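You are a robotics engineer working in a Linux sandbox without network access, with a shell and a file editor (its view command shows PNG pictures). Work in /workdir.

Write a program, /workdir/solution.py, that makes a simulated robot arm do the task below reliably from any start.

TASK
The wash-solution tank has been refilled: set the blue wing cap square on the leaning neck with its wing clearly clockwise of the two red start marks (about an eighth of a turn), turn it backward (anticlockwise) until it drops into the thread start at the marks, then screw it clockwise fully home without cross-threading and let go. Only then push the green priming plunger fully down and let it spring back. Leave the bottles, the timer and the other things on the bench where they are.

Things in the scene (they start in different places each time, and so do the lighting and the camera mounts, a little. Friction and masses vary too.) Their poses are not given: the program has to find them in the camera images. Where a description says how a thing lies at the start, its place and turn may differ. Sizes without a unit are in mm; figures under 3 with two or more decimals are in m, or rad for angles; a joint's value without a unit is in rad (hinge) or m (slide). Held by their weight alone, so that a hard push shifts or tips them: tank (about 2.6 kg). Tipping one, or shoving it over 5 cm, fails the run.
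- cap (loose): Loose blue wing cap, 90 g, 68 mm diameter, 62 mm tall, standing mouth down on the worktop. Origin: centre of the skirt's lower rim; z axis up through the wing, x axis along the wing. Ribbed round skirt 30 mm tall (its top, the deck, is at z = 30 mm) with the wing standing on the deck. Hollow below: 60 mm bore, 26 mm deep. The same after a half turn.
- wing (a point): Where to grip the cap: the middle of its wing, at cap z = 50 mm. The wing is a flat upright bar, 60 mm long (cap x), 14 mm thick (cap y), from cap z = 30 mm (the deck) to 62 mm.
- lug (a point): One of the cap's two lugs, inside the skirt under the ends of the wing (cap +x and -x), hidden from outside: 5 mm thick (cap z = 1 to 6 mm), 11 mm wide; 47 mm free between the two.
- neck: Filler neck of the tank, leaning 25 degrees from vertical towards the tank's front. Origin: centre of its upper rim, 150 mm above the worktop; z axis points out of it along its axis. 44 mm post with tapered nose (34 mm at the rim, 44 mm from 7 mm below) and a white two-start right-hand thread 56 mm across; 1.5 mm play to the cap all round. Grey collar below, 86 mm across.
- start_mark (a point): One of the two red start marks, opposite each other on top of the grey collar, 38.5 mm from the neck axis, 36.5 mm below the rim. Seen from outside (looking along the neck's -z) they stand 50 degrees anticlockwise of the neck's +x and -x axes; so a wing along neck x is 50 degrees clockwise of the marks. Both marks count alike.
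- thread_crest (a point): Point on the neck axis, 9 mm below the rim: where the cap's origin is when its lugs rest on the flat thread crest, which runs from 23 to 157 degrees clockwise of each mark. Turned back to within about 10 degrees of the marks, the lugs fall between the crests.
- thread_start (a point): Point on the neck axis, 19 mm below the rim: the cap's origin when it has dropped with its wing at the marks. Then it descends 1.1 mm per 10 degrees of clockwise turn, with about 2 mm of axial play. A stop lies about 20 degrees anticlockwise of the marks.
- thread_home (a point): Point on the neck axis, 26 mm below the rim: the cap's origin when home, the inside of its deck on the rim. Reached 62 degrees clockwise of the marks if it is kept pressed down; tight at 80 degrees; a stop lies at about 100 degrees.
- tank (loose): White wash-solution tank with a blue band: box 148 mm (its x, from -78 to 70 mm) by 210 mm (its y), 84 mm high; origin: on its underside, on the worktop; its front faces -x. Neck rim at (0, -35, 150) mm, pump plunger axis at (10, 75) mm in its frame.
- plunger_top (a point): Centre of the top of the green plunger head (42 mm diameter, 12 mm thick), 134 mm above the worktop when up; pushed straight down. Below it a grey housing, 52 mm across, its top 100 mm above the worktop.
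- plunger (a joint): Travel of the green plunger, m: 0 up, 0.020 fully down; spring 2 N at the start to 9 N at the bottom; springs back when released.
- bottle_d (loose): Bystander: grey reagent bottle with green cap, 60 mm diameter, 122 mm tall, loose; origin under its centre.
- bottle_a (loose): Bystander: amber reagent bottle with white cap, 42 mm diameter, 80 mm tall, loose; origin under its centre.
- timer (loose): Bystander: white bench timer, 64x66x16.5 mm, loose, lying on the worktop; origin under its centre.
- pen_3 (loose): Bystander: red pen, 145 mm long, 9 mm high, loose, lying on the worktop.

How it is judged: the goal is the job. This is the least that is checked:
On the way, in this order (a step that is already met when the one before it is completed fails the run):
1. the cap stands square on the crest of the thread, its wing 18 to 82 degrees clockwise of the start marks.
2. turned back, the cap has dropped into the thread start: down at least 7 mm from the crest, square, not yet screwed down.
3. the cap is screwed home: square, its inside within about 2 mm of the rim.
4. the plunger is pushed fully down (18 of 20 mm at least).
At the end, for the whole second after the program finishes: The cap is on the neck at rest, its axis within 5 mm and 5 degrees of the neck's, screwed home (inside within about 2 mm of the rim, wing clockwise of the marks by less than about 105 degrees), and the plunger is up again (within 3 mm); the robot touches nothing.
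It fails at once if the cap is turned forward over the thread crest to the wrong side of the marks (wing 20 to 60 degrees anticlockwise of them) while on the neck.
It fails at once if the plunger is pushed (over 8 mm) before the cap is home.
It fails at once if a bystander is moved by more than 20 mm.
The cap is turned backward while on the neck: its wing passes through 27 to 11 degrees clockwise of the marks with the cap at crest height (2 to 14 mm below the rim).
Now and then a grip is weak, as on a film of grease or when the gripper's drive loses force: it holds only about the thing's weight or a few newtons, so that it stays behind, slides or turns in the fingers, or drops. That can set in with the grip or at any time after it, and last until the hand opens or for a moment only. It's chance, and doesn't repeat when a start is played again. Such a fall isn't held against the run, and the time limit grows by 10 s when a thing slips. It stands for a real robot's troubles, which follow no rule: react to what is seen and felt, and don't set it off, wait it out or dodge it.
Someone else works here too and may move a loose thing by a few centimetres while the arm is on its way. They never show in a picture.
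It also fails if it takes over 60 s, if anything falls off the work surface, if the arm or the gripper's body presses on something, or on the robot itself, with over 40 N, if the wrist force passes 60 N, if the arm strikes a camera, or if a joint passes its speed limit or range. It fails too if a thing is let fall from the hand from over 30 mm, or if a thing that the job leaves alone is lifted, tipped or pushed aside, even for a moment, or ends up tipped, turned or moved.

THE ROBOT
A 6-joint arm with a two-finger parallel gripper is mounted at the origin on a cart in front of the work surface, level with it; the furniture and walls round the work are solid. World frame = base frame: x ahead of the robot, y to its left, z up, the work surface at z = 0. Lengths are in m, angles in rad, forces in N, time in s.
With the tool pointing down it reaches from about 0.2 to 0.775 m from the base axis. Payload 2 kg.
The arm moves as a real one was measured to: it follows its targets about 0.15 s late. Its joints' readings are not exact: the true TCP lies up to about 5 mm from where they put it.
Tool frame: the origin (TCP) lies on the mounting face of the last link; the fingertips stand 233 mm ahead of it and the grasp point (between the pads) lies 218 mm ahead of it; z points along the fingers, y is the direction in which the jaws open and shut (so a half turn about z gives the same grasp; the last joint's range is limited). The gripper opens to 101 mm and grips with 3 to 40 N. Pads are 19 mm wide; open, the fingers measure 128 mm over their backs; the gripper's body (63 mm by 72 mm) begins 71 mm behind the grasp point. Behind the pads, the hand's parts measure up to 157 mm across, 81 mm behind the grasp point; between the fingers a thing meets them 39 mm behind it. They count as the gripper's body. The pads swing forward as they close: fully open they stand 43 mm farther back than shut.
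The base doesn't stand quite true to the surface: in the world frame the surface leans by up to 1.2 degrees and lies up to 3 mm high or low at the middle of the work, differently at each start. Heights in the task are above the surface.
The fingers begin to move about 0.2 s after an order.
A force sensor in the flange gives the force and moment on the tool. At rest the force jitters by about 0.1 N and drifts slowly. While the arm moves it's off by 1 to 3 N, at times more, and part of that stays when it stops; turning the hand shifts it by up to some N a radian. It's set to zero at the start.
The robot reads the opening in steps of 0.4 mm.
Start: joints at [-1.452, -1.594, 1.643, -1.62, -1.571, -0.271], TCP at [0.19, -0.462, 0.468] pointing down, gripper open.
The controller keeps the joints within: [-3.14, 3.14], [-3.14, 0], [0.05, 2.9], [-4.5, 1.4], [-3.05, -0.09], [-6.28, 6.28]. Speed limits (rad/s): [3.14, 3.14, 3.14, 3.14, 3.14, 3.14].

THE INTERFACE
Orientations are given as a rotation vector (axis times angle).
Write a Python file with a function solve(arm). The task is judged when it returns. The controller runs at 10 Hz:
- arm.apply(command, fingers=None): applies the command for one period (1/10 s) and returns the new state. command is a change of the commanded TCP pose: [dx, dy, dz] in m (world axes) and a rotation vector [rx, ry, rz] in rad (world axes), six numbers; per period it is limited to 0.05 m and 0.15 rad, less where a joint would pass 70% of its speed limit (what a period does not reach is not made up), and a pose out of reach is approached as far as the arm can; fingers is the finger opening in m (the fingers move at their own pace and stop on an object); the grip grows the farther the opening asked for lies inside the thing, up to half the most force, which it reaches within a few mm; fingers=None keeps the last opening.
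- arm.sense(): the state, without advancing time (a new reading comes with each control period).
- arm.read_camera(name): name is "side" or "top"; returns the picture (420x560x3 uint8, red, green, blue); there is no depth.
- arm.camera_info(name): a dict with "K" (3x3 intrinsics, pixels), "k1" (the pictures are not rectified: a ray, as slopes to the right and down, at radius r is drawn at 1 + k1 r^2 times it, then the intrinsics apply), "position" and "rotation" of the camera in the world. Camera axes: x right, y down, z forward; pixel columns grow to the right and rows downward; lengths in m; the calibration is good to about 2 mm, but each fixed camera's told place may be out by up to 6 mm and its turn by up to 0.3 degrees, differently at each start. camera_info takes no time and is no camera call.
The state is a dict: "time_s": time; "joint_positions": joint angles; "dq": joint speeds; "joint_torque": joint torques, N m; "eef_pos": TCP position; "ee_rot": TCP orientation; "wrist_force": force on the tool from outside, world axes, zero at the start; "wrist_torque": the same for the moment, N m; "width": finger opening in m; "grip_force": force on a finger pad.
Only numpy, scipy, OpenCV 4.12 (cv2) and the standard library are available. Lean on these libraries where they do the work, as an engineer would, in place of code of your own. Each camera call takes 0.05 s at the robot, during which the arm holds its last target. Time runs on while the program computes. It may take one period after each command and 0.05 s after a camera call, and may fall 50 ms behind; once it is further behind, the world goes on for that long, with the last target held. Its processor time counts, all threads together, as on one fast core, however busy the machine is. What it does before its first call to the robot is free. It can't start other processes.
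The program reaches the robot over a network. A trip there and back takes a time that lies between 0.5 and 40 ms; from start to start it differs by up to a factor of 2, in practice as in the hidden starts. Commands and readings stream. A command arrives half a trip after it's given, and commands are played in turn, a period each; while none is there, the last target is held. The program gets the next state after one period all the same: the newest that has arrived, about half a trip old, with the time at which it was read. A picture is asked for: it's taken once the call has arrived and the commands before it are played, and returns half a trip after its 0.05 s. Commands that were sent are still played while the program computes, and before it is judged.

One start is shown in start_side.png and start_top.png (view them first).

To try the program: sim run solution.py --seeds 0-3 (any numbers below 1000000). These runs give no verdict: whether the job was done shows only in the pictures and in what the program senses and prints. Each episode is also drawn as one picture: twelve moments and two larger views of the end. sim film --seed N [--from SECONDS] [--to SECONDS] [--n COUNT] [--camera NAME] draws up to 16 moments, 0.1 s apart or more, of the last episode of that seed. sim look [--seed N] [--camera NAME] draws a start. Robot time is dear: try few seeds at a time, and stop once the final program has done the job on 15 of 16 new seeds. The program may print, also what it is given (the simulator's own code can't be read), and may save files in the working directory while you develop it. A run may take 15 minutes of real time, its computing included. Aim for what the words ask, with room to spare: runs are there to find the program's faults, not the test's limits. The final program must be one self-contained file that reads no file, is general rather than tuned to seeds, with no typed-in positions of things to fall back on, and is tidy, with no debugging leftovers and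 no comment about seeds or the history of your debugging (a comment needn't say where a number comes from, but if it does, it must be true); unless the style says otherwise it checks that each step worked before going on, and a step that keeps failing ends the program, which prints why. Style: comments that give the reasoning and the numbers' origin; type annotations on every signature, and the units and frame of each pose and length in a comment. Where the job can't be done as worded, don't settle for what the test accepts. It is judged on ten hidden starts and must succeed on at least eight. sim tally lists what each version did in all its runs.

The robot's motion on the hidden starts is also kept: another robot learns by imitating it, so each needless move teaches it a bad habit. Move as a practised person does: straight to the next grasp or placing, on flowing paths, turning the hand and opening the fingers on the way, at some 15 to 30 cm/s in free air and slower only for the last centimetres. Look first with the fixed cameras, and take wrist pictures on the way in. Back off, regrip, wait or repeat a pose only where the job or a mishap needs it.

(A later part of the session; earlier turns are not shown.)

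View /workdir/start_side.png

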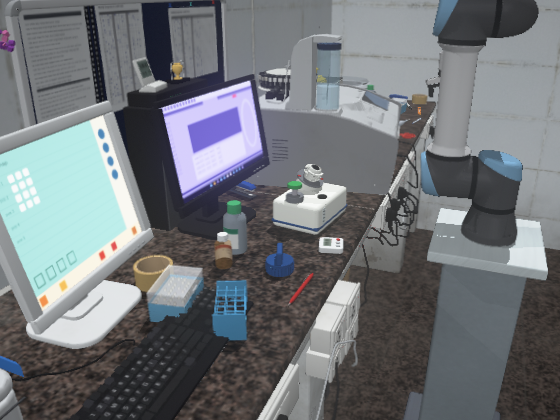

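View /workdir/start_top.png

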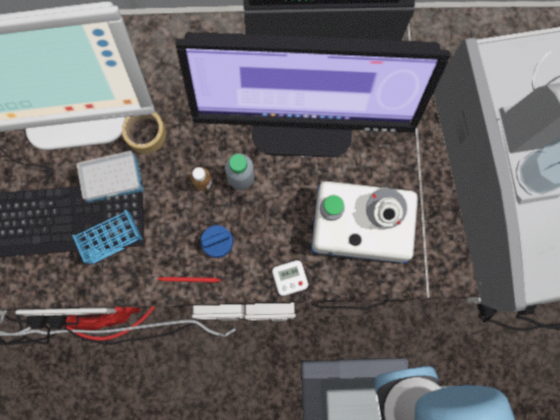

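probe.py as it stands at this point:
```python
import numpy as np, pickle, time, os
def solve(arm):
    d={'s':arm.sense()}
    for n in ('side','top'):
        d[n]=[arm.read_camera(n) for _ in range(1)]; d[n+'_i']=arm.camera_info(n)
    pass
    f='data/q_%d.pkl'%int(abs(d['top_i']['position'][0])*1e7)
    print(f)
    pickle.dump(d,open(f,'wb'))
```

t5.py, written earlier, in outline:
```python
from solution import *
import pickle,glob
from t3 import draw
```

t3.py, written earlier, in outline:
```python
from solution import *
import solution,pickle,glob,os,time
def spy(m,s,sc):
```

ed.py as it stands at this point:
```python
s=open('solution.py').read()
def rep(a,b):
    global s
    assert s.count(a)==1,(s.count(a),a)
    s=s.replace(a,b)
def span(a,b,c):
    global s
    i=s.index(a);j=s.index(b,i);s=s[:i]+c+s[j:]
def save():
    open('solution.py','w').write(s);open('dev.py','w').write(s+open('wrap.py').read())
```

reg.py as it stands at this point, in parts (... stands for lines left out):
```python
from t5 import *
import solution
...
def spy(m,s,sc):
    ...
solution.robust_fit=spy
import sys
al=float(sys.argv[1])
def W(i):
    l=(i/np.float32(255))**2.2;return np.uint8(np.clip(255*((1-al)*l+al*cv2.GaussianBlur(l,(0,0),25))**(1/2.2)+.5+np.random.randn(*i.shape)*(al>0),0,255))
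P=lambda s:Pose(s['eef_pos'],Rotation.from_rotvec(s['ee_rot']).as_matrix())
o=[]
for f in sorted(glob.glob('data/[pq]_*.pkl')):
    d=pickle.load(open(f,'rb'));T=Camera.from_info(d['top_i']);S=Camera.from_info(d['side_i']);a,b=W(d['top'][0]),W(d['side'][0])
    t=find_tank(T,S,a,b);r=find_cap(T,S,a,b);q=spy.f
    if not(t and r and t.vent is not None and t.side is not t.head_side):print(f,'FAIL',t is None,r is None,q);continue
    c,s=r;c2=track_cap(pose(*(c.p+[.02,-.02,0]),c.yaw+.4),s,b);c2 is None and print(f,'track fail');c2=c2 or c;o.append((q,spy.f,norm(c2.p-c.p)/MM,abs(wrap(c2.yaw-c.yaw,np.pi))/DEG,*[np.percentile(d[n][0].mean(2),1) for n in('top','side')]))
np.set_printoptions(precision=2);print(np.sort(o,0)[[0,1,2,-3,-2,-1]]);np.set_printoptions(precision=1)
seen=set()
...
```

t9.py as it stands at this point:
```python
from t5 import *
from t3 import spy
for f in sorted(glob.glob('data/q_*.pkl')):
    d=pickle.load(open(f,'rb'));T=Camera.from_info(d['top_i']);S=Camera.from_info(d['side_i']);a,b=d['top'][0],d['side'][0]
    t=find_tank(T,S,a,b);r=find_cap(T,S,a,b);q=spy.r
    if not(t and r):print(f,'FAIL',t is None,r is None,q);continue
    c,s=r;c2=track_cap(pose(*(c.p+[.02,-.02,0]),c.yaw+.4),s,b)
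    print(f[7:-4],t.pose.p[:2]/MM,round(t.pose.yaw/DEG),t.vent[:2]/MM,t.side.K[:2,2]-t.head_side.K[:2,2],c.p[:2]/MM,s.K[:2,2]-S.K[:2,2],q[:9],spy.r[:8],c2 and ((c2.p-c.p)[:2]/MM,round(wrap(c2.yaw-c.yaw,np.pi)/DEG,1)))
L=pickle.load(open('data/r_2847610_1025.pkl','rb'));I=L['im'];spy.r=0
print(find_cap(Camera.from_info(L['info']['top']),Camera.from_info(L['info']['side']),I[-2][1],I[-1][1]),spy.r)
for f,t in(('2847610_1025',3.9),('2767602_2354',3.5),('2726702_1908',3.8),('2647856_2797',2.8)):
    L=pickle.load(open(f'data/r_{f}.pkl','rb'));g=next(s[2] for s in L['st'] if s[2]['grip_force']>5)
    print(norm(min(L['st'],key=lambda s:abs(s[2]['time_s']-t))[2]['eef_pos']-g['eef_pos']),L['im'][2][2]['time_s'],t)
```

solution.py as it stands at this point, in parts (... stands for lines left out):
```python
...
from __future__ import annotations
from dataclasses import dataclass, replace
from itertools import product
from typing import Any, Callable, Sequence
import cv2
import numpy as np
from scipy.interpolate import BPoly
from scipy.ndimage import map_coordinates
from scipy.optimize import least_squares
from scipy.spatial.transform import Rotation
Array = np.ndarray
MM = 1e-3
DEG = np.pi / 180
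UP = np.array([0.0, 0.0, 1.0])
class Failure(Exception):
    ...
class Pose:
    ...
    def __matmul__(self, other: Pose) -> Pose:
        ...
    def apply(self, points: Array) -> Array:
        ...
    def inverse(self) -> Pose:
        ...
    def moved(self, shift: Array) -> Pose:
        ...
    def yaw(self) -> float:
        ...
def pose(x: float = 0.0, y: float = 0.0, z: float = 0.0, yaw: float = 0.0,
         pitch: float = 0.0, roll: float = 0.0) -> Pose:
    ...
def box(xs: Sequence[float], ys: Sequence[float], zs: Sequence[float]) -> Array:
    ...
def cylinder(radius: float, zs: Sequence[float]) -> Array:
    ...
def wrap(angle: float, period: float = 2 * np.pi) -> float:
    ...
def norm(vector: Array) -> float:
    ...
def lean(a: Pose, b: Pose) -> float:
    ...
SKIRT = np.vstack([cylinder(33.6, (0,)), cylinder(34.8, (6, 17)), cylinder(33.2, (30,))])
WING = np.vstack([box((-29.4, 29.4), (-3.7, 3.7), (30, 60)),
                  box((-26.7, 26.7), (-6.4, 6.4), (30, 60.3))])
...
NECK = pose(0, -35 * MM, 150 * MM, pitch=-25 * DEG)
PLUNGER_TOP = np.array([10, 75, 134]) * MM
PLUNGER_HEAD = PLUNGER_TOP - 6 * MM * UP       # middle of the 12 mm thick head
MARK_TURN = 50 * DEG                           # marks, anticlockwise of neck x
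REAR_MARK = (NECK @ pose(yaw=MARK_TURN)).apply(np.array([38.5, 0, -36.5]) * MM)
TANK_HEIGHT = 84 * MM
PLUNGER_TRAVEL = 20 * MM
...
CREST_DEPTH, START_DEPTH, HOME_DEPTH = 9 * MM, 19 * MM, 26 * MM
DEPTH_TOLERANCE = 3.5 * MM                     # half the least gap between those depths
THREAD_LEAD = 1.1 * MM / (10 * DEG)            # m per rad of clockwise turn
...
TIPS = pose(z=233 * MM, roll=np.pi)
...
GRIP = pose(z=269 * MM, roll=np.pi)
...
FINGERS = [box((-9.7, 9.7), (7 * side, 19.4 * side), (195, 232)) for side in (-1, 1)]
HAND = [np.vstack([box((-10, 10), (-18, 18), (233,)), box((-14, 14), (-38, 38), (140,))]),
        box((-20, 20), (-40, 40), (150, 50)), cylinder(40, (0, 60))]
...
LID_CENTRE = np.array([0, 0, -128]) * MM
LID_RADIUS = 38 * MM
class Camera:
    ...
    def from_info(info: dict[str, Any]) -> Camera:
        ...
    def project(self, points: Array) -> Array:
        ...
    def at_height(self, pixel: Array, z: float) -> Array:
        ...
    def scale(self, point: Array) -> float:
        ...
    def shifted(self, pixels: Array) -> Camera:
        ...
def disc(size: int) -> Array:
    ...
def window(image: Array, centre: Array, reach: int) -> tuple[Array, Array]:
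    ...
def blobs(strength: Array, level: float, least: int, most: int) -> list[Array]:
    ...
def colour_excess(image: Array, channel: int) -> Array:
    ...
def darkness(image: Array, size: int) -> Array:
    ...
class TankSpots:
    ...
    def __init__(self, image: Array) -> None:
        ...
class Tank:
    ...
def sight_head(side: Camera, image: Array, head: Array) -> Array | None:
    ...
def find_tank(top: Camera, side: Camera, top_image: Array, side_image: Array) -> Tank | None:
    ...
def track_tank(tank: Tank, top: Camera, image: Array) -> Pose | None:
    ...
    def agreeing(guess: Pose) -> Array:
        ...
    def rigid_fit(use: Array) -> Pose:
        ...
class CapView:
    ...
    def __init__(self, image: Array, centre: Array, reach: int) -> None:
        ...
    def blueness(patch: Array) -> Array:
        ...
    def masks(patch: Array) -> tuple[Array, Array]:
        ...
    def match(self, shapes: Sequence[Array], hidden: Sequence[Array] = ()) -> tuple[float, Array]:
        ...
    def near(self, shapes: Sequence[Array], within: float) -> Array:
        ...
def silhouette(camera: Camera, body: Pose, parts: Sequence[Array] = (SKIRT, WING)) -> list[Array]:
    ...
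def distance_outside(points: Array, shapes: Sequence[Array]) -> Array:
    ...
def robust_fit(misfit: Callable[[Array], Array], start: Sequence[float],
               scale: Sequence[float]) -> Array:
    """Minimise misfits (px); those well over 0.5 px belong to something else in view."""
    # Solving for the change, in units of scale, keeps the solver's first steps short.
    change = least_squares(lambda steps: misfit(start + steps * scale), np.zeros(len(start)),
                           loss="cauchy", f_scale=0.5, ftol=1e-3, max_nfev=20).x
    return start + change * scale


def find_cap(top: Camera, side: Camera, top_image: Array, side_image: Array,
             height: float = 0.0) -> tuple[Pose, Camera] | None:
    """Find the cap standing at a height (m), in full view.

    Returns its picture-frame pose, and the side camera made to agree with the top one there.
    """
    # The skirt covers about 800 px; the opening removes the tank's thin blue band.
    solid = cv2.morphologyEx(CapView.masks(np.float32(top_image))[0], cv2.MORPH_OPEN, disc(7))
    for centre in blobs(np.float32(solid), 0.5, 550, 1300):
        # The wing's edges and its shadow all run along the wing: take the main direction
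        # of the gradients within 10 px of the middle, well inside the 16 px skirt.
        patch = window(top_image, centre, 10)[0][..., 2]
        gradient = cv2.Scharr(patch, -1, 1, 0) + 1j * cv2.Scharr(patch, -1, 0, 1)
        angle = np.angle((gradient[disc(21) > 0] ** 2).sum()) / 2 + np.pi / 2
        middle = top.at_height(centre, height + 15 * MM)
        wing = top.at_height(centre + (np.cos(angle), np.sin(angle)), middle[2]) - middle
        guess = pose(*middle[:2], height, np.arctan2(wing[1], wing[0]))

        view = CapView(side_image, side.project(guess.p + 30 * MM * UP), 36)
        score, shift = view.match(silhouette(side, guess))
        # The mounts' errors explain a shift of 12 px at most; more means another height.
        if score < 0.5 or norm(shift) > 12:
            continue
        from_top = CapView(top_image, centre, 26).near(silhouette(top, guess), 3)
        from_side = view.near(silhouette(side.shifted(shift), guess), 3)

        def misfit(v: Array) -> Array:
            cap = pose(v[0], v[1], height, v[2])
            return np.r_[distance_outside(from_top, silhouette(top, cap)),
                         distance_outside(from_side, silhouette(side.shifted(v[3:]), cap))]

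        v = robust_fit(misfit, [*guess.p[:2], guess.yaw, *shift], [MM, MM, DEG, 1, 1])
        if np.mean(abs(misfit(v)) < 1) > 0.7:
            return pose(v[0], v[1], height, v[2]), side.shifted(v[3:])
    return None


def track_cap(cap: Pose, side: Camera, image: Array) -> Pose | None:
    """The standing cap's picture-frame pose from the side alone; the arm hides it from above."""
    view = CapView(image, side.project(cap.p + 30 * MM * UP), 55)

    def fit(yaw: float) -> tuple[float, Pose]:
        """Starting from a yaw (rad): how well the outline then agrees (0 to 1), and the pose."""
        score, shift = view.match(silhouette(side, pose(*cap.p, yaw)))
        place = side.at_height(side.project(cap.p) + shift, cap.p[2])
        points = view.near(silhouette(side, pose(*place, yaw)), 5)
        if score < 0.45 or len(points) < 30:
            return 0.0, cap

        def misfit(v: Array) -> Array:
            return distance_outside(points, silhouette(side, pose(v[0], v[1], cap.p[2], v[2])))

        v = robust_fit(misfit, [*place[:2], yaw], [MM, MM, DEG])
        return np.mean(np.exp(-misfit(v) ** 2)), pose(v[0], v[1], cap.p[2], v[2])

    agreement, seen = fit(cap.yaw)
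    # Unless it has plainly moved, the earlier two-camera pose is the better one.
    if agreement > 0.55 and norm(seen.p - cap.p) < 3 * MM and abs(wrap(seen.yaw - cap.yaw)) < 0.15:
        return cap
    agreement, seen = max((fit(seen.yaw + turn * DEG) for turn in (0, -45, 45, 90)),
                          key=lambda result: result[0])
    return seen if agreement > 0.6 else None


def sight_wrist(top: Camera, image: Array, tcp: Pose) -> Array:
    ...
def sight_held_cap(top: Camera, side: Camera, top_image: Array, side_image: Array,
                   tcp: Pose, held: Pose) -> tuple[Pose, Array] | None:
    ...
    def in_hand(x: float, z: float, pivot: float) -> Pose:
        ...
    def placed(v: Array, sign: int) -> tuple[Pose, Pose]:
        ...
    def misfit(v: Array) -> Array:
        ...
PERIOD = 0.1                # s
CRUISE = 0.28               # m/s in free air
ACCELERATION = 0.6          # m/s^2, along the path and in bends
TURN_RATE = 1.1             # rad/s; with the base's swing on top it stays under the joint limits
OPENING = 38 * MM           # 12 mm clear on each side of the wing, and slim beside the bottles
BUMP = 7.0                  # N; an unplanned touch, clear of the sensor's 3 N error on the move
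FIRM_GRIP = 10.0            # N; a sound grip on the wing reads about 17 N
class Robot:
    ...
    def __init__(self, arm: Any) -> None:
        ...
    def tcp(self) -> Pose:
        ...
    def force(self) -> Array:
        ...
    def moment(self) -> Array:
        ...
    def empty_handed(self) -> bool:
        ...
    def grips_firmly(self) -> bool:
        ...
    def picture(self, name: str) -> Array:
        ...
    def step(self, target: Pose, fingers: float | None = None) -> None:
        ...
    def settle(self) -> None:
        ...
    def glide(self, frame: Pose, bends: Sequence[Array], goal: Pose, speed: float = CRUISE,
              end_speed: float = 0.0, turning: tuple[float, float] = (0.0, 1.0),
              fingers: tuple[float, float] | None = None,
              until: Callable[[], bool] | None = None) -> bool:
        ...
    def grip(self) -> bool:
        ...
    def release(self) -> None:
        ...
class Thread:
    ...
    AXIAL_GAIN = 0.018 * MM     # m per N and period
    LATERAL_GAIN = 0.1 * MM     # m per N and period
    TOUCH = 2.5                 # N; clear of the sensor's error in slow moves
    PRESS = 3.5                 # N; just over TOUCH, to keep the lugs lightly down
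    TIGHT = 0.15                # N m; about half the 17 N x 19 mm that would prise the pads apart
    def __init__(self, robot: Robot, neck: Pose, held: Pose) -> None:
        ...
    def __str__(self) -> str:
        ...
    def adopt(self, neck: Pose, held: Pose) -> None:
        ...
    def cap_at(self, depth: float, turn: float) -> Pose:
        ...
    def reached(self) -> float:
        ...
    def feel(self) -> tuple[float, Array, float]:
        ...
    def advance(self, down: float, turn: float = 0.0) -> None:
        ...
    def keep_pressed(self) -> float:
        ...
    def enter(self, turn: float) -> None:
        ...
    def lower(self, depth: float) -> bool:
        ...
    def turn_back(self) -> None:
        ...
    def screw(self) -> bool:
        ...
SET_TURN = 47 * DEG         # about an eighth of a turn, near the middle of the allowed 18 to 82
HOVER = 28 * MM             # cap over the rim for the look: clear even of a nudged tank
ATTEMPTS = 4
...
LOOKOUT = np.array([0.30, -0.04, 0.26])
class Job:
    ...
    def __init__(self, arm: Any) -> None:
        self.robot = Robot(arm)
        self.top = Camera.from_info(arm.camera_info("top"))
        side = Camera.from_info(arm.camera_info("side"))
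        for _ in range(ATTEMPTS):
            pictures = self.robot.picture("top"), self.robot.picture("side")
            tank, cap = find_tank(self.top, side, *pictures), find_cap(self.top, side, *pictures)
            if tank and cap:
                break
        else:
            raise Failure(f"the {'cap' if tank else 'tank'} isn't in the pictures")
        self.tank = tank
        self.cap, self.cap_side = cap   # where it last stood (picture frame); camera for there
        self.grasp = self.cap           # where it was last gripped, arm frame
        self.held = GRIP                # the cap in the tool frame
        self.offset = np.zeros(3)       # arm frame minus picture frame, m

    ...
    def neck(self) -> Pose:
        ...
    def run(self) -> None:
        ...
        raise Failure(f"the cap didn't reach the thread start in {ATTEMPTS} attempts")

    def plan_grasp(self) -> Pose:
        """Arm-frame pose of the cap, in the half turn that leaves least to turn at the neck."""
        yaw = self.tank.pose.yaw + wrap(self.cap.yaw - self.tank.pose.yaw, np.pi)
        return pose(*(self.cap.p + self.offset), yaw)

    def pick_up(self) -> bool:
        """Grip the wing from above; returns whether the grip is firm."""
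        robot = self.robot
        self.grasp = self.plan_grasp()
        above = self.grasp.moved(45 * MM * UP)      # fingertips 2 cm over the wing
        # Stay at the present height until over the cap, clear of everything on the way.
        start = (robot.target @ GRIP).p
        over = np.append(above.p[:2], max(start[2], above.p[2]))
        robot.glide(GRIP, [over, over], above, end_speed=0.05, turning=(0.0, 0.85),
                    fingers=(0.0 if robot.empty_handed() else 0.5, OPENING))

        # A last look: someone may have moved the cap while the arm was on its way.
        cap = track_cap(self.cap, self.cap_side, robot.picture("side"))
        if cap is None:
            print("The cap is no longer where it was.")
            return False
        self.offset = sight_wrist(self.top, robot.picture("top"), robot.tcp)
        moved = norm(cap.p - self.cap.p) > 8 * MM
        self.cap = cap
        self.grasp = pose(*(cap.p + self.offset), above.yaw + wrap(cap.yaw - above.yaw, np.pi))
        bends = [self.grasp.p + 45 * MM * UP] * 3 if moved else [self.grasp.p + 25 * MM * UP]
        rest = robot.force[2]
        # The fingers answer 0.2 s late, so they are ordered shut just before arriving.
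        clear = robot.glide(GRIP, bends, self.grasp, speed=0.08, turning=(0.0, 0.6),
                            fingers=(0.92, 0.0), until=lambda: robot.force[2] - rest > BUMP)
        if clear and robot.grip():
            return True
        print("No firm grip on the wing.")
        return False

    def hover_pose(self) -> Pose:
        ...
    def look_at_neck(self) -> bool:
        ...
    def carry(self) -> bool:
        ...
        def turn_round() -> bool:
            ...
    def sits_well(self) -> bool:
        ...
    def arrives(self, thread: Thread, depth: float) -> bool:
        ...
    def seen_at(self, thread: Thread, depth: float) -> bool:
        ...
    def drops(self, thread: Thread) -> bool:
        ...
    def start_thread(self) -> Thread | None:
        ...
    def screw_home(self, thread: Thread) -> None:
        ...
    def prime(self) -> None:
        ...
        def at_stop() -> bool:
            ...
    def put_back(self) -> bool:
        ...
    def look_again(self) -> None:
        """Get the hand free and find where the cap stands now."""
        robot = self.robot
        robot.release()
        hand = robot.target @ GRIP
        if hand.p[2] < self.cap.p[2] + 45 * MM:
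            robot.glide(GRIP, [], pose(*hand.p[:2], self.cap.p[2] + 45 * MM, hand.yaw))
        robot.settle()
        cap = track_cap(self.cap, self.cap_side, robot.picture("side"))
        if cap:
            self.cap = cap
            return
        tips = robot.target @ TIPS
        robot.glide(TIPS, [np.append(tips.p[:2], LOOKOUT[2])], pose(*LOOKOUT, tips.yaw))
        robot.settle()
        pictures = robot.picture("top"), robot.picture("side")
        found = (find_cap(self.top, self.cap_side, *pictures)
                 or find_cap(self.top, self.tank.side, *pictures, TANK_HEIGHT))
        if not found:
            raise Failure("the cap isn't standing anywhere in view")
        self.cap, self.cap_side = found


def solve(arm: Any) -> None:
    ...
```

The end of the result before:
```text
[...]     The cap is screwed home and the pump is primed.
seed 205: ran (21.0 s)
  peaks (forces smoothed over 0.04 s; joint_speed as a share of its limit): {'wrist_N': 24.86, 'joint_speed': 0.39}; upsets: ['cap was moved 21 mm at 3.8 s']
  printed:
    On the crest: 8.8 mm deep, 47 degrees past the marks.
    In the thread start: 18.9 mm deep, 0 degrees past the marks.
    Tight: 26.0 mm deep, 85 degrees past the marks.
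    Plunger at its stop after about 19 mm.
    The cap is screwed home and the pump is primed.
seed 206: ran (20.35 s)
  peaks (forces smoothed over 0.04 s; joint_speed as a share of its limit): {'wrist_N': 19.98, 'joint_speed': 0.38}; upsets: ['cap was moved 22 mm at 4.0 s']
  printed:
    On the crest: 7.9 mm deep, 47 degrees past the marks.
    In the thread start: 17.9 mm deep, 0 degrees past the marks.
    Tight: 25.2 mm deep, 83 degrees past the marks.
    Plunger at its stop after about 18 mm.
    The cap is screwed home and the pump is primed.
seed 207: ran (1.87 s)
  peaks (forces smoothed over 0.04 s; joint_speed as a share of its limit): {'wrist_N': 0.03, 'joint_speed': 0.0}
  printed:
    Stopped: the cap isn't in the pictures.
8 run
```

```bash
cd /workdir; f=$(sim run probe.py --seeds 207 | grep -o 'data/q.*'); echo $f; python3 - $f <<'E'
from t5 import *
from t3 import spy
import sys
d=pickle.load(open(sys.argv[1],'rb'));T=Camera.from_info(d['top_i']);S=Camera.from_info(d['side_i']);a,b=d['top'][0],d['side'][0];spy.r=None
print(find_cap(T,S,a,b),spy.r)
solid=cv2.morphologyEx(CapView.masks(np.float32(a))[0],cv2.MORPH_OPEN,disc(7));print(cv2.connectedComponentsWithStats(solid)[2])
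B=blobs(np.float32(solid),.5,550,1300);p=T.at_height(B[0],.015) if B else np.array([.5,.37,0])
print([CapView(b,S.project(p),40).match(silhouette(S,pose(p[0],p[1],0,y))) for y in (0,.8,1.6,2.4)])
cv2.imwrite('pics/z.png',np.hstack([draw(a,T,p,[],z=7,r=55),draw(b,S,p,silhouette(S,pose(p[0],p[1])),z=7,r=55)]))
E
```

View /workdir/pics/z.png

```text
data/q_2804638.pkl
None None
[[     0      0    560    420 234361]
 [   239    182     32     34    839]]
[(np.float32(0.13874093), array([-9., -5.])), (np.float32(0.14641944), array([-6., -3.])), (np.float32(0.12684391), array([-8., -4.])), (np.float32(0.12374113), array([ -9., -11.]))]
```

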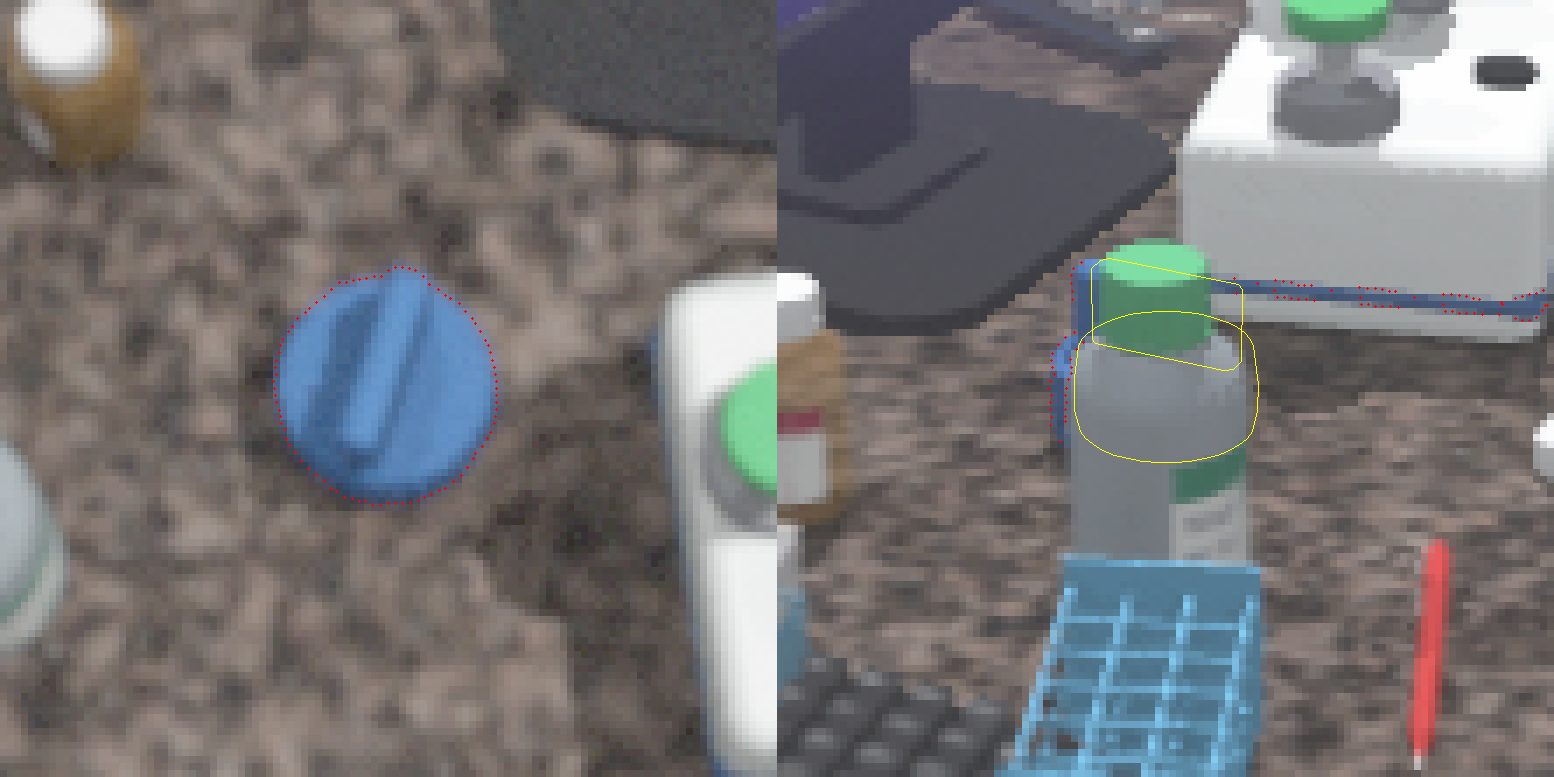

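```bash
cd /workdir; python3 - <<'E'
from ed import *
span("def find_cap(","def track_cap",'''def find_cap(top: Camera, image: Array, height: float = 0.0) -> Pose | None:
    """Picture-frame pose of the cap standing at a height (m), from the top picture."""
    # The skirt covers about 800 px; the opening removes the tank's thin blue band.
    solid = cv2.morphologyEx(CapView.masks(np.float32(image))[0], cv2.MORPH_OPEN, disc(7))
    for centre in blobs(np.float32(solid), 0.5, 550, 1300):
        # The wing's edges and its shadow all run along the wing: take the main direction
        # of the gradients on the blue within 10 px of the middle of the 16 px skirt.
        patch = window(image, centre, 10)[0][..., 2]
        inside = window(cv2.erode(solid, disc(7)), centre, 10)[0] * disc(21)
        gradient = cv2.Scharr(patch, -1, 1, 0) + 1j * cv2.Scharr(patch, -1, 0, 1)
        angle = np.angle((inside * gradient ** 2).sum()) / 2 + np.pi / 2
        middle = top.at_height(centre, height + 15 * MM)
        wing = top.at_height(centre + (np.cos(angle), np.sin(angle)), middle[2]) - middle
        yaw = np.arctan2(wing[1], wing[0])
        points = CapView(image, centre, 26).near(silhouette(top, pose(*middle[:2], height, yaw)), 5)

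        def misfit(v: Array) -> Array:
            return distance_outside(points, silhouette(top, pose(*v, height, yaw)))

        place = robust_fit(misfit, middle[:2], [MM, MM])
        if np.mean(abs(misfit(place)) < 1) > 0.7:       # A cap on its side is not this round.
            return pose(*place, height, yaw)
    return None


def align_side(cap: Pose, side: Camera, image: Array) -> tuple[Pose, Camera | None]:
    """Make the side camera agree with the top one at the standing cap (picture frame).

    Returns the cap with its yaw refined, and that camera, or None if it can't see the cap.
    """
    view = CapView(image, side.project(cap.p + 30 * MM * UP), 36)
    score, shift = view.match(silhouette(side, cap))
    points = view.near(silhouette(side.shifted(shift), cap), 3)
    if score < 0.5 or len(points) < 30:
        return cap, None

    def misfit(v: Array) -> Array:
        return distance_outside(points, silhouette(side.shifted(v[1:]), pose(*cap.p, v[0])))

    v = robust_fit(misfit, [cap.yaw, *shift], [DEG, 1, 1])
    if np.mean(abs(misfit(v)) < 1) < 0.75:
        return cap, None
    return pose(*cap.p, v[0]), side.shifted(v[1:])


''')
rep("find_cap(self.top, side, *pictures)\n            if","find_cap(self.top, pictures[0])\n            if")
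rep('''        self.cap, self.cap_side = cap   # where it last stood (picture frame); camera for there
''','''        # Where the cap last stood (picture frame), and the side camera if that sees it there.
        self.cap, self.cap_side = align_side(cap, side, pictures[1])
''')
rep('''    def pick_up(self) -> bool:
        """Grip the wing from above; returns whether the grip is firm."""
        robot = self.robot
        self.grasp = self.plan_grasp()
        above = self.grasp.moved(45 * MM * UP)      # fingertips 2 cm over the wing
        # Stay at the present height until over the cap, clear of everything on the way.
        start = (robot.target @ GRIP).p
        over = np.append(above.p[:2], max(start[2], above.p[2]))
        robot.glide(GRIP, [over, over], above, end_speed=0.05, turning=(0.0, 0.85),
                    fingers=(0.0 if robot.empty_handed() else 0.5, OPENING))

        # A last look: someone may have moved the cap while the arm was on its way.
        cap = track_cap(self.cap, self.cap_side, robot.picture("side"))
''','''    def come_down_to(self, frame: Pose, goal: Pose) -> None:
        """Bring a tool-fixed frame to an arm-frame goal, keeping high until over it."""
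        over = np.append(goal.p[:2], max((self.robot.target @ frame).p[2], goal.p[2]))
        self.robot.glide(frame, [over, over], goal, end_speed=0.05, turning=(0.0, 0.85),
                         fingers=(0.5, OPENING))

    def look_past_hand(self) -> None:
        """Check on a cap that is hidden from the side, from as near as the top camera allows.

        An upright arm would cover it, so the hand comes in 65 mm short and leaning back.
        """
        grasp = self.plan_grasp()
        back = pose(*grasp.p, np.angle(complex(*(LOOKOUT - grasp.p)[:2])))
        tips = back @ pose(65 * MM, 0, 115 * MM, pitch=25 * DEG) @ pose(yaw=grasp.yaw - back.yaw)
        if norm((tips.p - self.tank.pose.apply(PLUNGER_TOP))[:2]) < 70 * MM:
            tips = tips.moved(45 * MM * UP)         # over the 134 mm plunger, not beside it
        self.come_down_to(TIPS, tips)
        self.cap = find_cap(self.top, self.robot.picture("top"), self.cap.p[2]) or self.cap

    def pick_up(self) -> bool:
        """Grip the wing from above; returns whether the grip is firm."""
        robot = self.robot
        if self.cap_side is None:
            self.look_past_hand()
        above = self.plan_grasp().moved(45 * MM * UP)       # fingertips 2 cm over the wing
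        self.come_down_to(GRIP, above)

        # A last look: someone may have moved the cap while the arm was on its way.
        cap = self.cap
        if self.cap_side:
            cap = track_cap(cap, self.cap_side, robot.picture("side"))
''')
rep('''        cap = track_cap(self.cap, self.cap_side, robot.picture("side"))
        if cap:''','''        if self.cap_side and (cap := track_cap(self.cap, self.cap_side, robot.picture("side"))):''')
span('''        pictures = robot.picture("top"), robot.picture("side")
        found =''',"\n\ndef solve",'''        image = robot.picture("top")
        cap = find_cap(self.top, image, TANK_HEIGHT)
        # It may have fallen onto the tank, whose top reaches about 75 and 105 mm each way.
        if not cap or np.any(abs(self.tank.pose.inverse().apply(cap.p)[:2]) > (75 * MM, 105 * MM)):
            cap = find_cap(self.top, image)
        if not cap:
            raise Failure("the cap isn't standing anywhere in view")
        self.cap, self.cap_side = align_side(cap, self.tank.side, robot.picture("side"))
''')
save()
E
cat > t13.py <<'E'
from t5 import *
from t3 import spy
o=[]
for f in sorted(glob.glob('data/[pq]_*.pkl')):
    d=pickle.load(open(f,'rb'));T=Camera.from_info(d['top_i']);S=Camera.from_info(d['side_i']);a,b=d['top'][0],d['side'][0]
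    c=find_cap(T,a);q=float(spy.r.split()[1]);c2,s=align_side(c,S,b)
    if not s:print(f,'hidden',spy.r);continue
    o.append((q*100,float(spy.r.split()[1])*100,abs(wrap(c2.yaw-c.yaw))/DEG,track_cap(c2,s,b) is c2))
print(np.sort(o,0)[[0,1,2,-3,-2,-1]])
for f in('2847610_1025','3161693_1651'):
    L=pickle.load(open(f'data/r_{f}.pkl','rb'));print([(find_cap(Camera.from_info(L['info']['top']),L['im'][-2][1],h),spy.r) for h in(0,.084)])
E
python3 t13.py; awk 'length>100' solution.py; sim run dev.py --seeds 207
(cat dev.py; echo "align_side=lambda c,s,i:(c,None)") > i_y.py; sim run i_y.py --seeds 9,18 | grep -v drawn
python3 - <<'E'
import pickle,glob,os,cv2,numpy as np
r=[]
for f in sorted(glob.glob('data/r_*'),key=os.path.getmtime)[-3:]:
    r.append([i[1] for i in pickle.load(open(f,'rb'))['im'] if i[3]=='look_past_hand'][0][100:380,120:400])
cv2.imwrite('pics/z.png',cv2.resize(np.hstack(r)[...,::-1],None,fx=2,fy=2))
E
```

View /workdir/pics/z.png

```text
data/q_2804638.pkl hidden 89 1.0 0.33 0.33
[[ 97.   82.    0.    1. ]
 [ 99.   86.    0.2   1. ]
 [100.   86.    0.4   1. ]
 [100.  100.    5.8   1. ]
 [100.  100.    6.6   1. ]
 [100.  100.    7.6   1. ]]
[(None, '94 0.46 1.04 1.04'), (Pose(p=array([0.5, 0.4, 0.1]), R=array([[-0.6, -0.8,  0. ],
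       [ 0.8, -0.6,  0. ],
       [ 0. ,  0. ,  1. ]])), '95 0.71 0.24 0.67')]
[(None, '90 0.28 -0.77 1.99'), (None, '90 0.3 -1.98 2.05')]
seed 207: ran (35.53 s, 0.1 s of it while the program computed)
  peaks (forces smoothed over 0.04 s; joint_speed as a share of its limit): {'wrist_N': 19.67, 'joint_speed': 0.43}; upsets: ['cap was moved 16 mm at 3.1 s']
  printed:
    look 8.2 True held [-11.6 272.1] piv 11.2 off [ 0.7  3.3 -1.5] cap [-10.6  -3.1  25.9] [11.1  0.6] dtank 0.0
    look 9.1 True held [-19.6 272. ] piv 18.5 off [ 0.7  3.1 -1.9] cap [-7.9 -0.2 26.8] [7.3 0.4] dtank 0.0
    The cap doesn't sit well in the fingers.
    look 23.9 True held [  0.2 270.9] piv 1.2 off [ 0.7  2.7 -1.9] cap [ 1.3 -0.9 27.7] [1.2 0.1] dtank 0.0
    lower True 7.9 [ 0. -0.]; On the crest: 7.9 mm deep, 47 degrees past the marks.
    lower True 18.3 [-0.4  0.5]; In the thread start: 18.3 mm deep, 0 degrees past the marks.
    screw True 81.7 deg 25.1 [-0.7  0.6]
    Tight: 25.3 mm deep, 82 degrees past the marks.
    Plunger at its stop after about 19 mm.
    The cap is screwed home and the pump is primed.
    data/r_2804638_3422.pkl
seed 207 drawn, picture: /workdir/pics/film_89_207.png
1 run
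seed 9: ran (20.53 s)
  peaks (forces smoothed over 0.04 s; joint_speed as a share of its limit): {'wrist_N': 22.62, 'joint_speed': 0.4}; upsets: ['cap was moved 22 mm at 3.8 s']
  printed:
    look 8.6 True held [  0.1 273.4] piv 0.8 off [-8.1 -1.1 -2.8] cap [ 2.4  3.1 25.4] [0.8 0. ] dtank 0.0
    lower True 8.4 [ 0. -0.]; On the crest: 8.4 mm deep, 47 degrees past the marks.
    lower True 18.5 [-0.3  0.6]; In the thread start: 18.5 mm deep, 0 degrees past the marks.
    screw True 81.7 deg 25.6 [-0.3  0.6]
    Tight: 25.8 mm deep, 82 degrees past the marks.
    Plunger at its stop after about 21 mm.
    The cap is screwed home and the pump is primed.
    data/r_2847610_1922.pkl
seed 18: ran (20.76 s)
  peaks (forces smoothed over 0.04 s; joint_speed as a share of its limit): {'wrist_N': 17.93, 'joint_speed': 0.55}; upsets: ['cap was moved 35 mm at 3.9 s']
  printed:
    look 9.2 True held [  1.4 269.4] piv -0.6 off [-1.9 -6.2 -2.4] cap [ 0.4  0.8 30.5] [-0.5 -0. ] dtank 0.0
    lower True 7.4 [0. 0.]; On the crest: 7.4 mm deep, 47 degrees past the marks.
    lower True 18.1 [ 0.1 -0.1]; In the thread start: 18.1 mm deep, 0 degrees past the marks.
    screw True 83.2 deg 24.9 [-0.2 -0.2]
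    Tight: 25.0 mm deep, 83 degrees past the marks.
    Plunger at its stop after about 19 mm.
    The cap is screwed home and the pump is primed.
    data/r_2389208_1945.pkl
2 run
```

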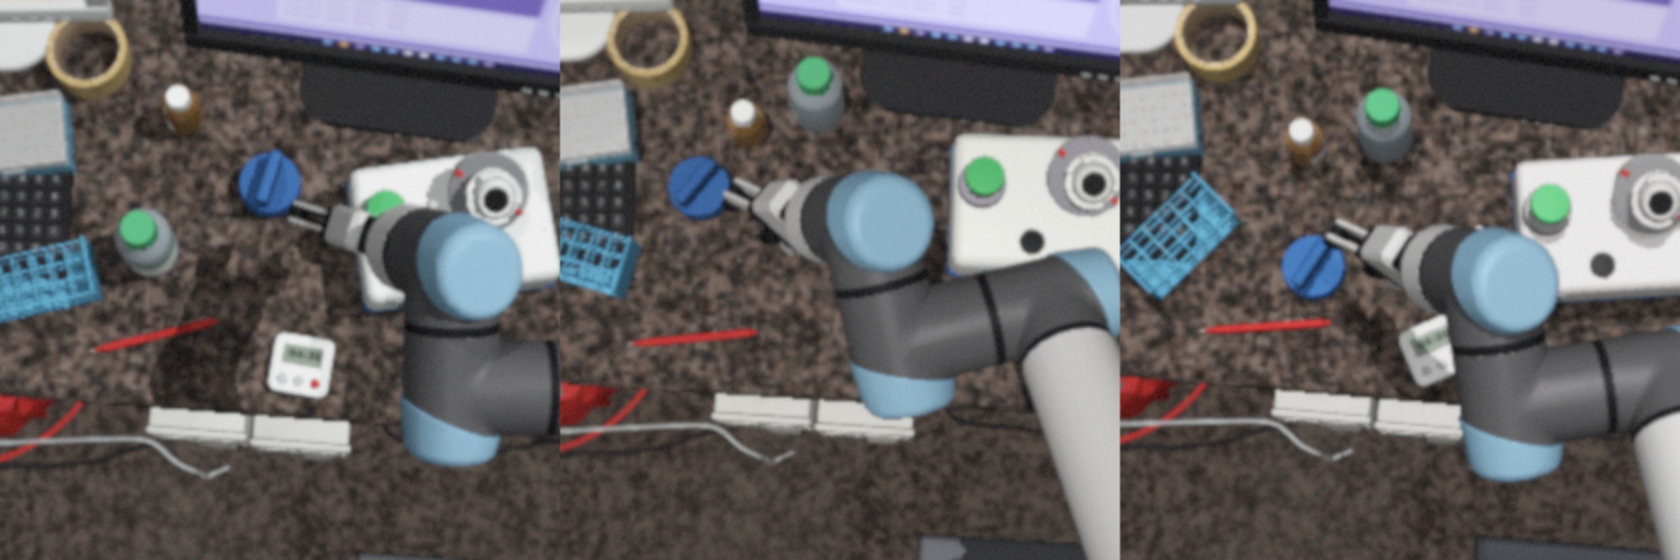

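```bash
cd /workdir; python3 - <<'E'
from ed import *
rep("< 1) > 0.7:       # A cap","< 1) > 0.75:      # A cap");rep("[:2]) < 70 * MM","[:2]) < 75 * MM")
save()
E
sim run solution.py --seeds 300-307 | grep -v drawn;  sim run solution.py --seeds 308-315
```

```text
seed 300: ran (21.96 s, 0.1 s of it while the program computed)
  peaks (forces smoothed over 0.04 s; joint_speed as a share of its limit): {'wrist_N': 20.2, 'joint_speed': 0.53}; upsets: ['cap was moved 15 mm at 3.4 s']
  printed:
    The grip on the cap gave way.
    On the crest: 7.9 mm deep, 47 degrees past the marks.
    In the thread start: 18.2 mm deep, 0 degrees past the marks.
    Tight: 25.2 mm deep, 83 degrees past the marks.
    Plunger at its stop after about 18 mm.
    The cap is screwed home and the pump is primed.
seed 301: ran (20.03 s)
  peaks (forces smoothed over 0.04 s; joint_speed as a share of its limit): {'wrist_N': 20.76, 'joint_speed': 0.37}; upsets: ['cap was moved 23 mm at 3.6 s']
  printed:
    On the crest: 7.3 mm deep, 47 degrees past the marks.
    In the thread start: 17.7 mm deep, 0 degrees past the marks.
    Tight: 24.8 mm deep, 80 degrees past the marks.
    Plunger at its stop after about 18 mm.
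    The cap is screwed home and the pump is primed.
seed 302: ran (19.85 s, 0.12 s of it while the program computed)
  peaks (forces smoothed over 0.04 s; joint_speed as a share of its limit): {'wrist_N': 21.04, 'joint_speed': 0.42}; upsets: ['cap was moved 35 mm at 3.2 s']
  printed:
    On the crest: 7.9 mm deep, 47 degrees past the marks.
    In the thread start: 18.2 mm deep, 0 degrees past the marks.
    Tight: 25.3 mm deep, 83 degrees past the marks.
    Plunger at its stop after about 18 mm.
    The cap is screwed home and the pump is primed.
seed 303: ran (19.55 s)
  peaks (forces smoothed over 0.04 s; joint_speed as a share of its limit): {'wrist_N': 22.53, 'joint_speed': 0.47}
  printed:
    On the crest: 7.8 mm deep, 47 degrees past the marks.
    In the thread start: 18.2 mm deep, 0 degrees past the marks.
    Tight: 25.1 mm deep, 82 degrees past the marks.
    Plunger at its stop after about 19 mm.
    The cap is screwed home and the pump is primed.
seed 304: ran (20.4 s, 0.05 s of it while the program computed)
  peaks (forces smoothed over 0.04 s; joint_speed as a share of its limit): {'wrist_N': 25.31, 'joint_speed': 0.37}
  printed:
    On the crest: 8.4 mm deep, 47 degrees past the marks.
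    In the thread start: 18.9 mm deep, 0 degrees past the marks.
    Tight: 25.9 mm deep, 83 degrees past the marks.
    Plunger at its stop after about 19 mm.
    The cap is screwed home and the pump is primed.
seed 305: ran (22.64 s)
  peaks (forces smoothed over 0.04 s; joint_speed as a share of its limit): {'wrist_N': 22.25, 'joint_speed': 0.39}; upsets: ['cap was moved 32 mm at 3.2 s']
  printed:
    The grip on the cap gave way.
    On the crest: 8.8 mm deep, 47 degrees past the marks.
    In the thread start: 19.0 mm deep, 0 degrees past the marks.
    Tight: 26.0 mm deep, 82 degrees past the marks.
    Plunger at its stop after about 17 mm.
    The cap is screwed home and the pump is primed.
seed 306: ran (20.56 s)
  peaks (forces smoothed over 0.04 s; joint_speed as a share of its limit): {'wrist_N': 22.88, 'joint_speed': 0.34}; upsets: ['cap was moved 31 mm at 3.0 s']
  printed:
    On the crest: 8.4 mm deep, 47 degrees past the marks.
    In the thread start: 18.7 mm deep, 0 degrees past the marks.
    Tight: 25.6 mm deep, 83 degrees past the marks.
    Plunger at its stop after about 20 mm.
    The cap is screwed home and the pump is primed.
seed 307: ran (19.55 s)
  peaks (forces smoothed over 0.04 s; joint_speed as a share of its limit): {'wrist_N': 22.91, 'joint_speed': 0.45}
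  printed:
    On the crest: 8.4 mm deep, 47 degrees past the marks.
    In the thread start: 18.9 mm deep, 0 degrees past the marks.
    Tight: 25.9 mm deep, 82 degrees past the marks.
    Plunger at its stop after about 19 mm.
    The cap is screwed home and the pump is primed.
8 run
seed 308: ran (19.9 s, 0.1 s of it while the program computed)
  peaks (forces smoothed over 0.04 s; joint_speed as a share of its limit): {'wrist_N': 23.7, 'joint_speed': 0.38}; upsets: ['cap was moved 21 mm at 3.2 s']
  printed:
    On the crest: 8.3 mm deep, 47 degrees past the marks.
    In the thread start: 18.4 mm deep, 0 degrees past the marks.
    Tight: 25.5 mm deep, 82 degrees past the marks.
    Plunger at its stop after about 20 mm.
    The cap is screwed home and the pump is primed.
seed 309: ran (20.37 s)
  peaks (forces smoothed over 0.04 s; joint_speed as a share of its limit): {'wrist_N': 18.97, 'joint_speed': 0.44}
  printed:
    On the crest: 8.3 mm deep, 47 degrees past the marks.
    In the thread start: 18.0 mm deep, 0 degrees past the marks.
    Tight: 25.4 mm deep, 85 degrees past the marks.
    Plunger at its stop after about 18 mm.
    The cap is screwed home and the pump is primed.
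seed 310: ran (22.86 s, 0.05 s of it while the program computed)
  peaks (forces smoothed over 0.04 s; joint_speed as a share of its limit): {'wrist_N': 23.72, 'joint_speed': 0.39}
  printed:
    The grip on the cap gave way.
    On the crest: 8.3 mm deep, 47 degrees past the marks.
    In the thread start: 18.4 mm deep, 0 degrees past the marks.
    Tight: 25.6 mm deep, 83 degrees past the marks.
    Plunger at its stop after about 21 mm.
    The cap is screwed home and the pump is primed.
seed 311: ran (20.56 s, 0.05 s of it while the program computed)
  peaks (forces smoothed over 0.04 s; joint_speed as a share of its limit): {'wrist_N': 19.2, 'joint_speed': 0.39}
  printed:
    On the crest: 7.9 mm deep, 47 degrees past the marks.
    In the thread start: 18.2 mm deep, 0 degrees past the marks.
    Tight: 25.3 mm deep, 83 degrees past the marks.
    Plunger at its stop after about 20 mm.
    The cap is screwed home and the pump is primed.
seed 312: ran (20.94 s, 0.05 s of it while the program computed)
  peaks (forces smoothed over 0.04 s; joint_speed as a share of its limit): {'wrist_N': 20.54, 'joint_speed': 0.38}; upsets: ['cap was moved 31 mm at 3.8 s']
  printed:
    On the crest: 8.4 mm deep, 47 degrees past the marks.
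    In the thread start: 18.8 mm deep, 0 degrees past the marks.
    Tight: 26.1 mm deep, 82 degrees past the marks.
    Plunger at its stop after about 21 mm.
    The cap is screwed home and the pump is primed.
seed 313: ran (20.27 s, 0.11 s of it while the program computed)
  peaks (forces smoothed over 0.04 s; joint_speed as a share of its limit): {'wrist_N': 19.31, 'joint_speed': 0.42}; upsets: ['cap was moved 16 mm at 3.2 s']
  printed:
    On the crest: 8.4 mm deep, 47 degrees past the marks.
    In the thread start: 18.5 mm deep, 0 degrees past the marks.
    Tight: 25.6 mm deep, 82 degrees past the marks.
    Plunger at its stop after about 20 mm.
    The cap is screwed home and the pump is primed.
seed 314: ran (20.95 s)
  peaks (forces smoothed over 0.04 s; joint_speed as a share of its limit): {'wrist_N': 19.56, 'joint_speed': 0.41}; upsets: ['cap was moved 18 mm at 3.6 s']
  printed:
    On the crest: 8.9 mm deep, 47 degrees past the marks.
    In the thread start: 19.0 mm deep, 0 degrees past the marks.
    Tight: 26.1 mm deep, 83 degrees past the marks.
    Plunger at its stop after about 20 mm.
    The cap is screwed home and the pump is primed.
seed 315: ran (19.69 s, 0.05 s of it while the program computed)
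  peaks (forces smoothed over 0.04 s; joint_speed as a share of its limit): {'wrist_N': 20.73, 'joint_speed': 0.35}
  printed:
    On the crest: 8.4 mm deep, 47 degrees past the marks.
    In the thread start: 18.8 mm deep, 0 degrees past the marks.
    Tight: 25.7 mm deep, 83 degrees past the marks.
    Plunger at its stop after about 20 mm.
    The cap is screwed home and the pump is primed.
seed 308 drawn, picture: /workdir/pics/film_107_308.png
seed 309 drawn, picture: /workdir/pics/film_107_309.png
seed 310 drawn, picture: /workdir/pics/film_107_310.png
seed 311 drawn, picture: /workdir/pics/film_107_311.png
seed 312 drawn, picture: /workdir/pics/film_107_312.png
seed 313 drawn, picture: /workdir/pics/film_107_313.png
seed 314 drawn, picture: /workdir/pics/film_107_314.png
seed 315 drawn, picture: /workdir/pics/film_107_315.png
8 run
```

```bash
cd /workdir; cp pics/film_*_305.png pics/a.png; sim tally | tail -8; python3 - <<'E'
import ast
t=ast.parse(open('solution.py').read())
print([f.name for f in ast.walk(t) if isinstance(f,ast.FunctionDef) and (f.returns is None or any(a.annotation is None and a.arg!='self' for a in f.args.args))])
E
grep -n -i 'seed\|open(\|pickle' solution.py; wc -l solution.py
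```

View /workdir/pics/a.png

View /workdir/pics/film_107_312.png

```text
version 14, i_20.py: 1 runs, on seeds 20; peak wrist force 22 N, highest fall 0 mm, largest shift of a thing to be left alone 0 mm
version 15, i_21.py: 1 runs, on seeds 21; peak wrist force 6 N, highest fall 141 mm, largest shift of a thing to be left alone 0 mm
version 16, i_x.py: 1 runs, on seeds 22; peak wrist force 19 N, highest fall 0 mm, largest shift of a thing to be left alone 0 mm
version 17, i_23.py: 1 runs, on seeds 23; peak wrist force 21 N, highest fall 0 mm, largest shift of a thing to be left alone 0 mm
version 18, solution.py: 8 runs, on seeds 200-207; peak wrist force 25 N, highest fall 0 mm, largest shift of a thing to be left alone 0 mm
version 19, dev.py: 1 runs, on seeds 207; peak wrist force 20 N, highest fall 0 mm, largest shift of a thing to be left alone 0 mm
version 20, i_y.py: 2 runs, on seeds 9,18; peak wrist force 23 N, highest fall 0 mm, largest shift of a thing to be left alone 0 mm
version 21, solution.py as it stands: 16 runs, on seeds 300-315; peak wrist force 25 N, highest fall 0 mm, largest shift of a thing to be left alone 0 mm
[]
1111 solution.py
```

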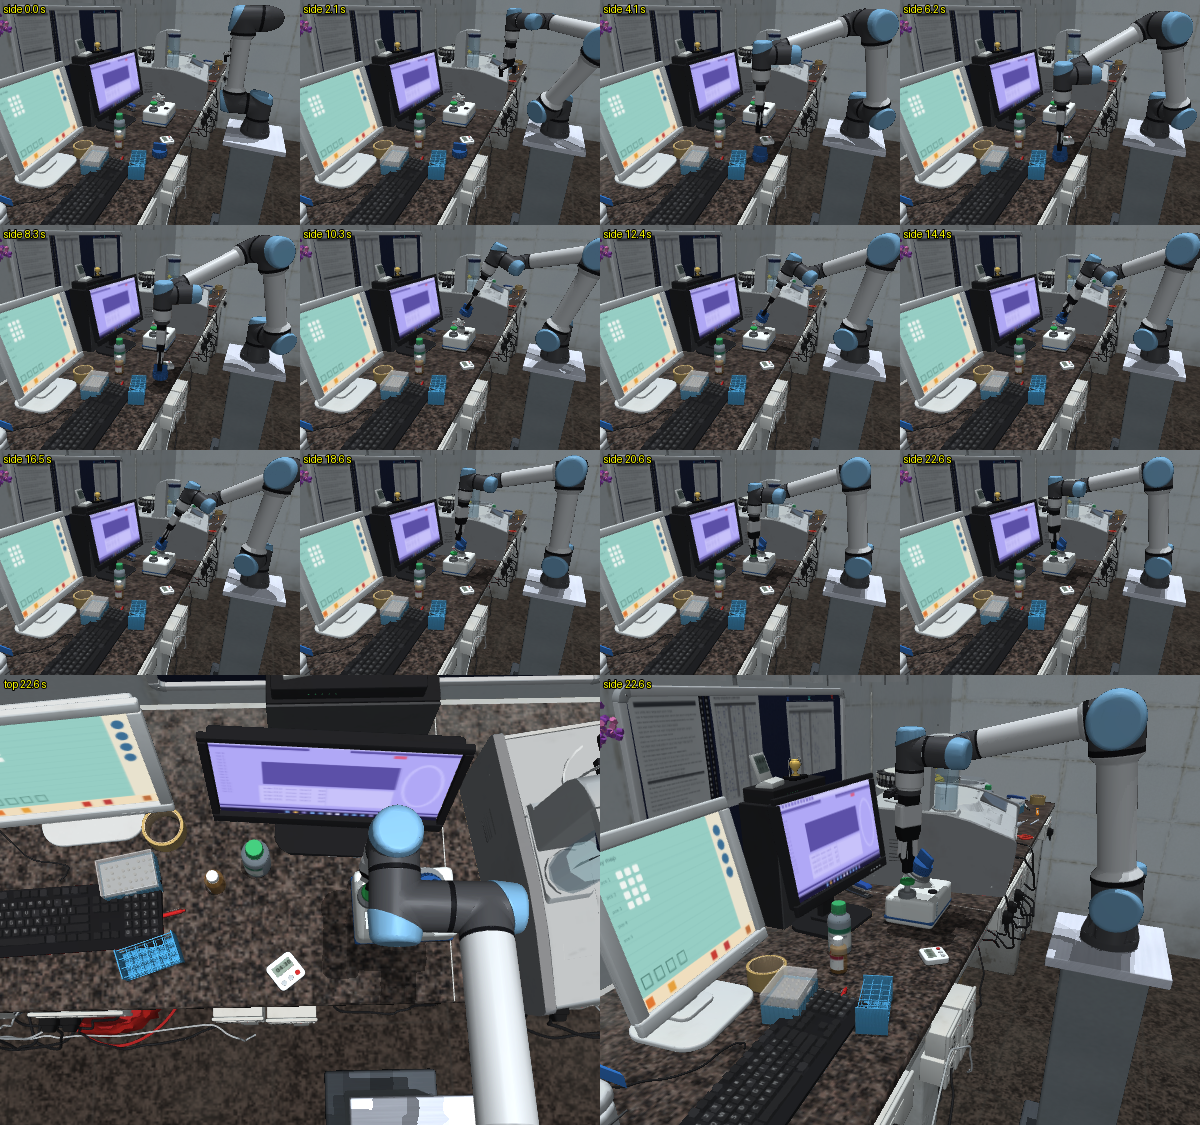

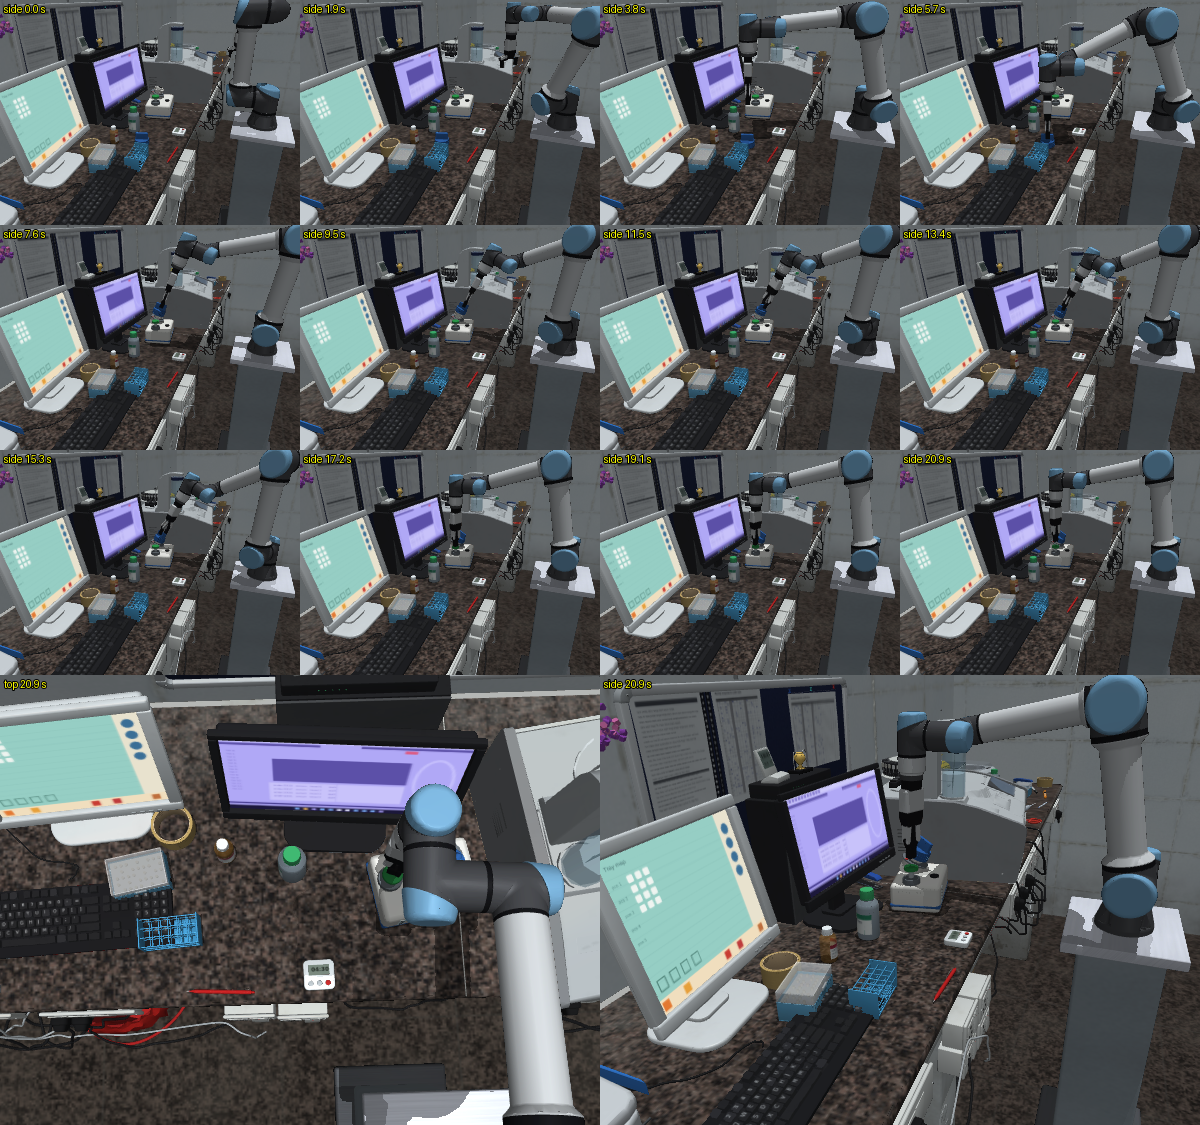

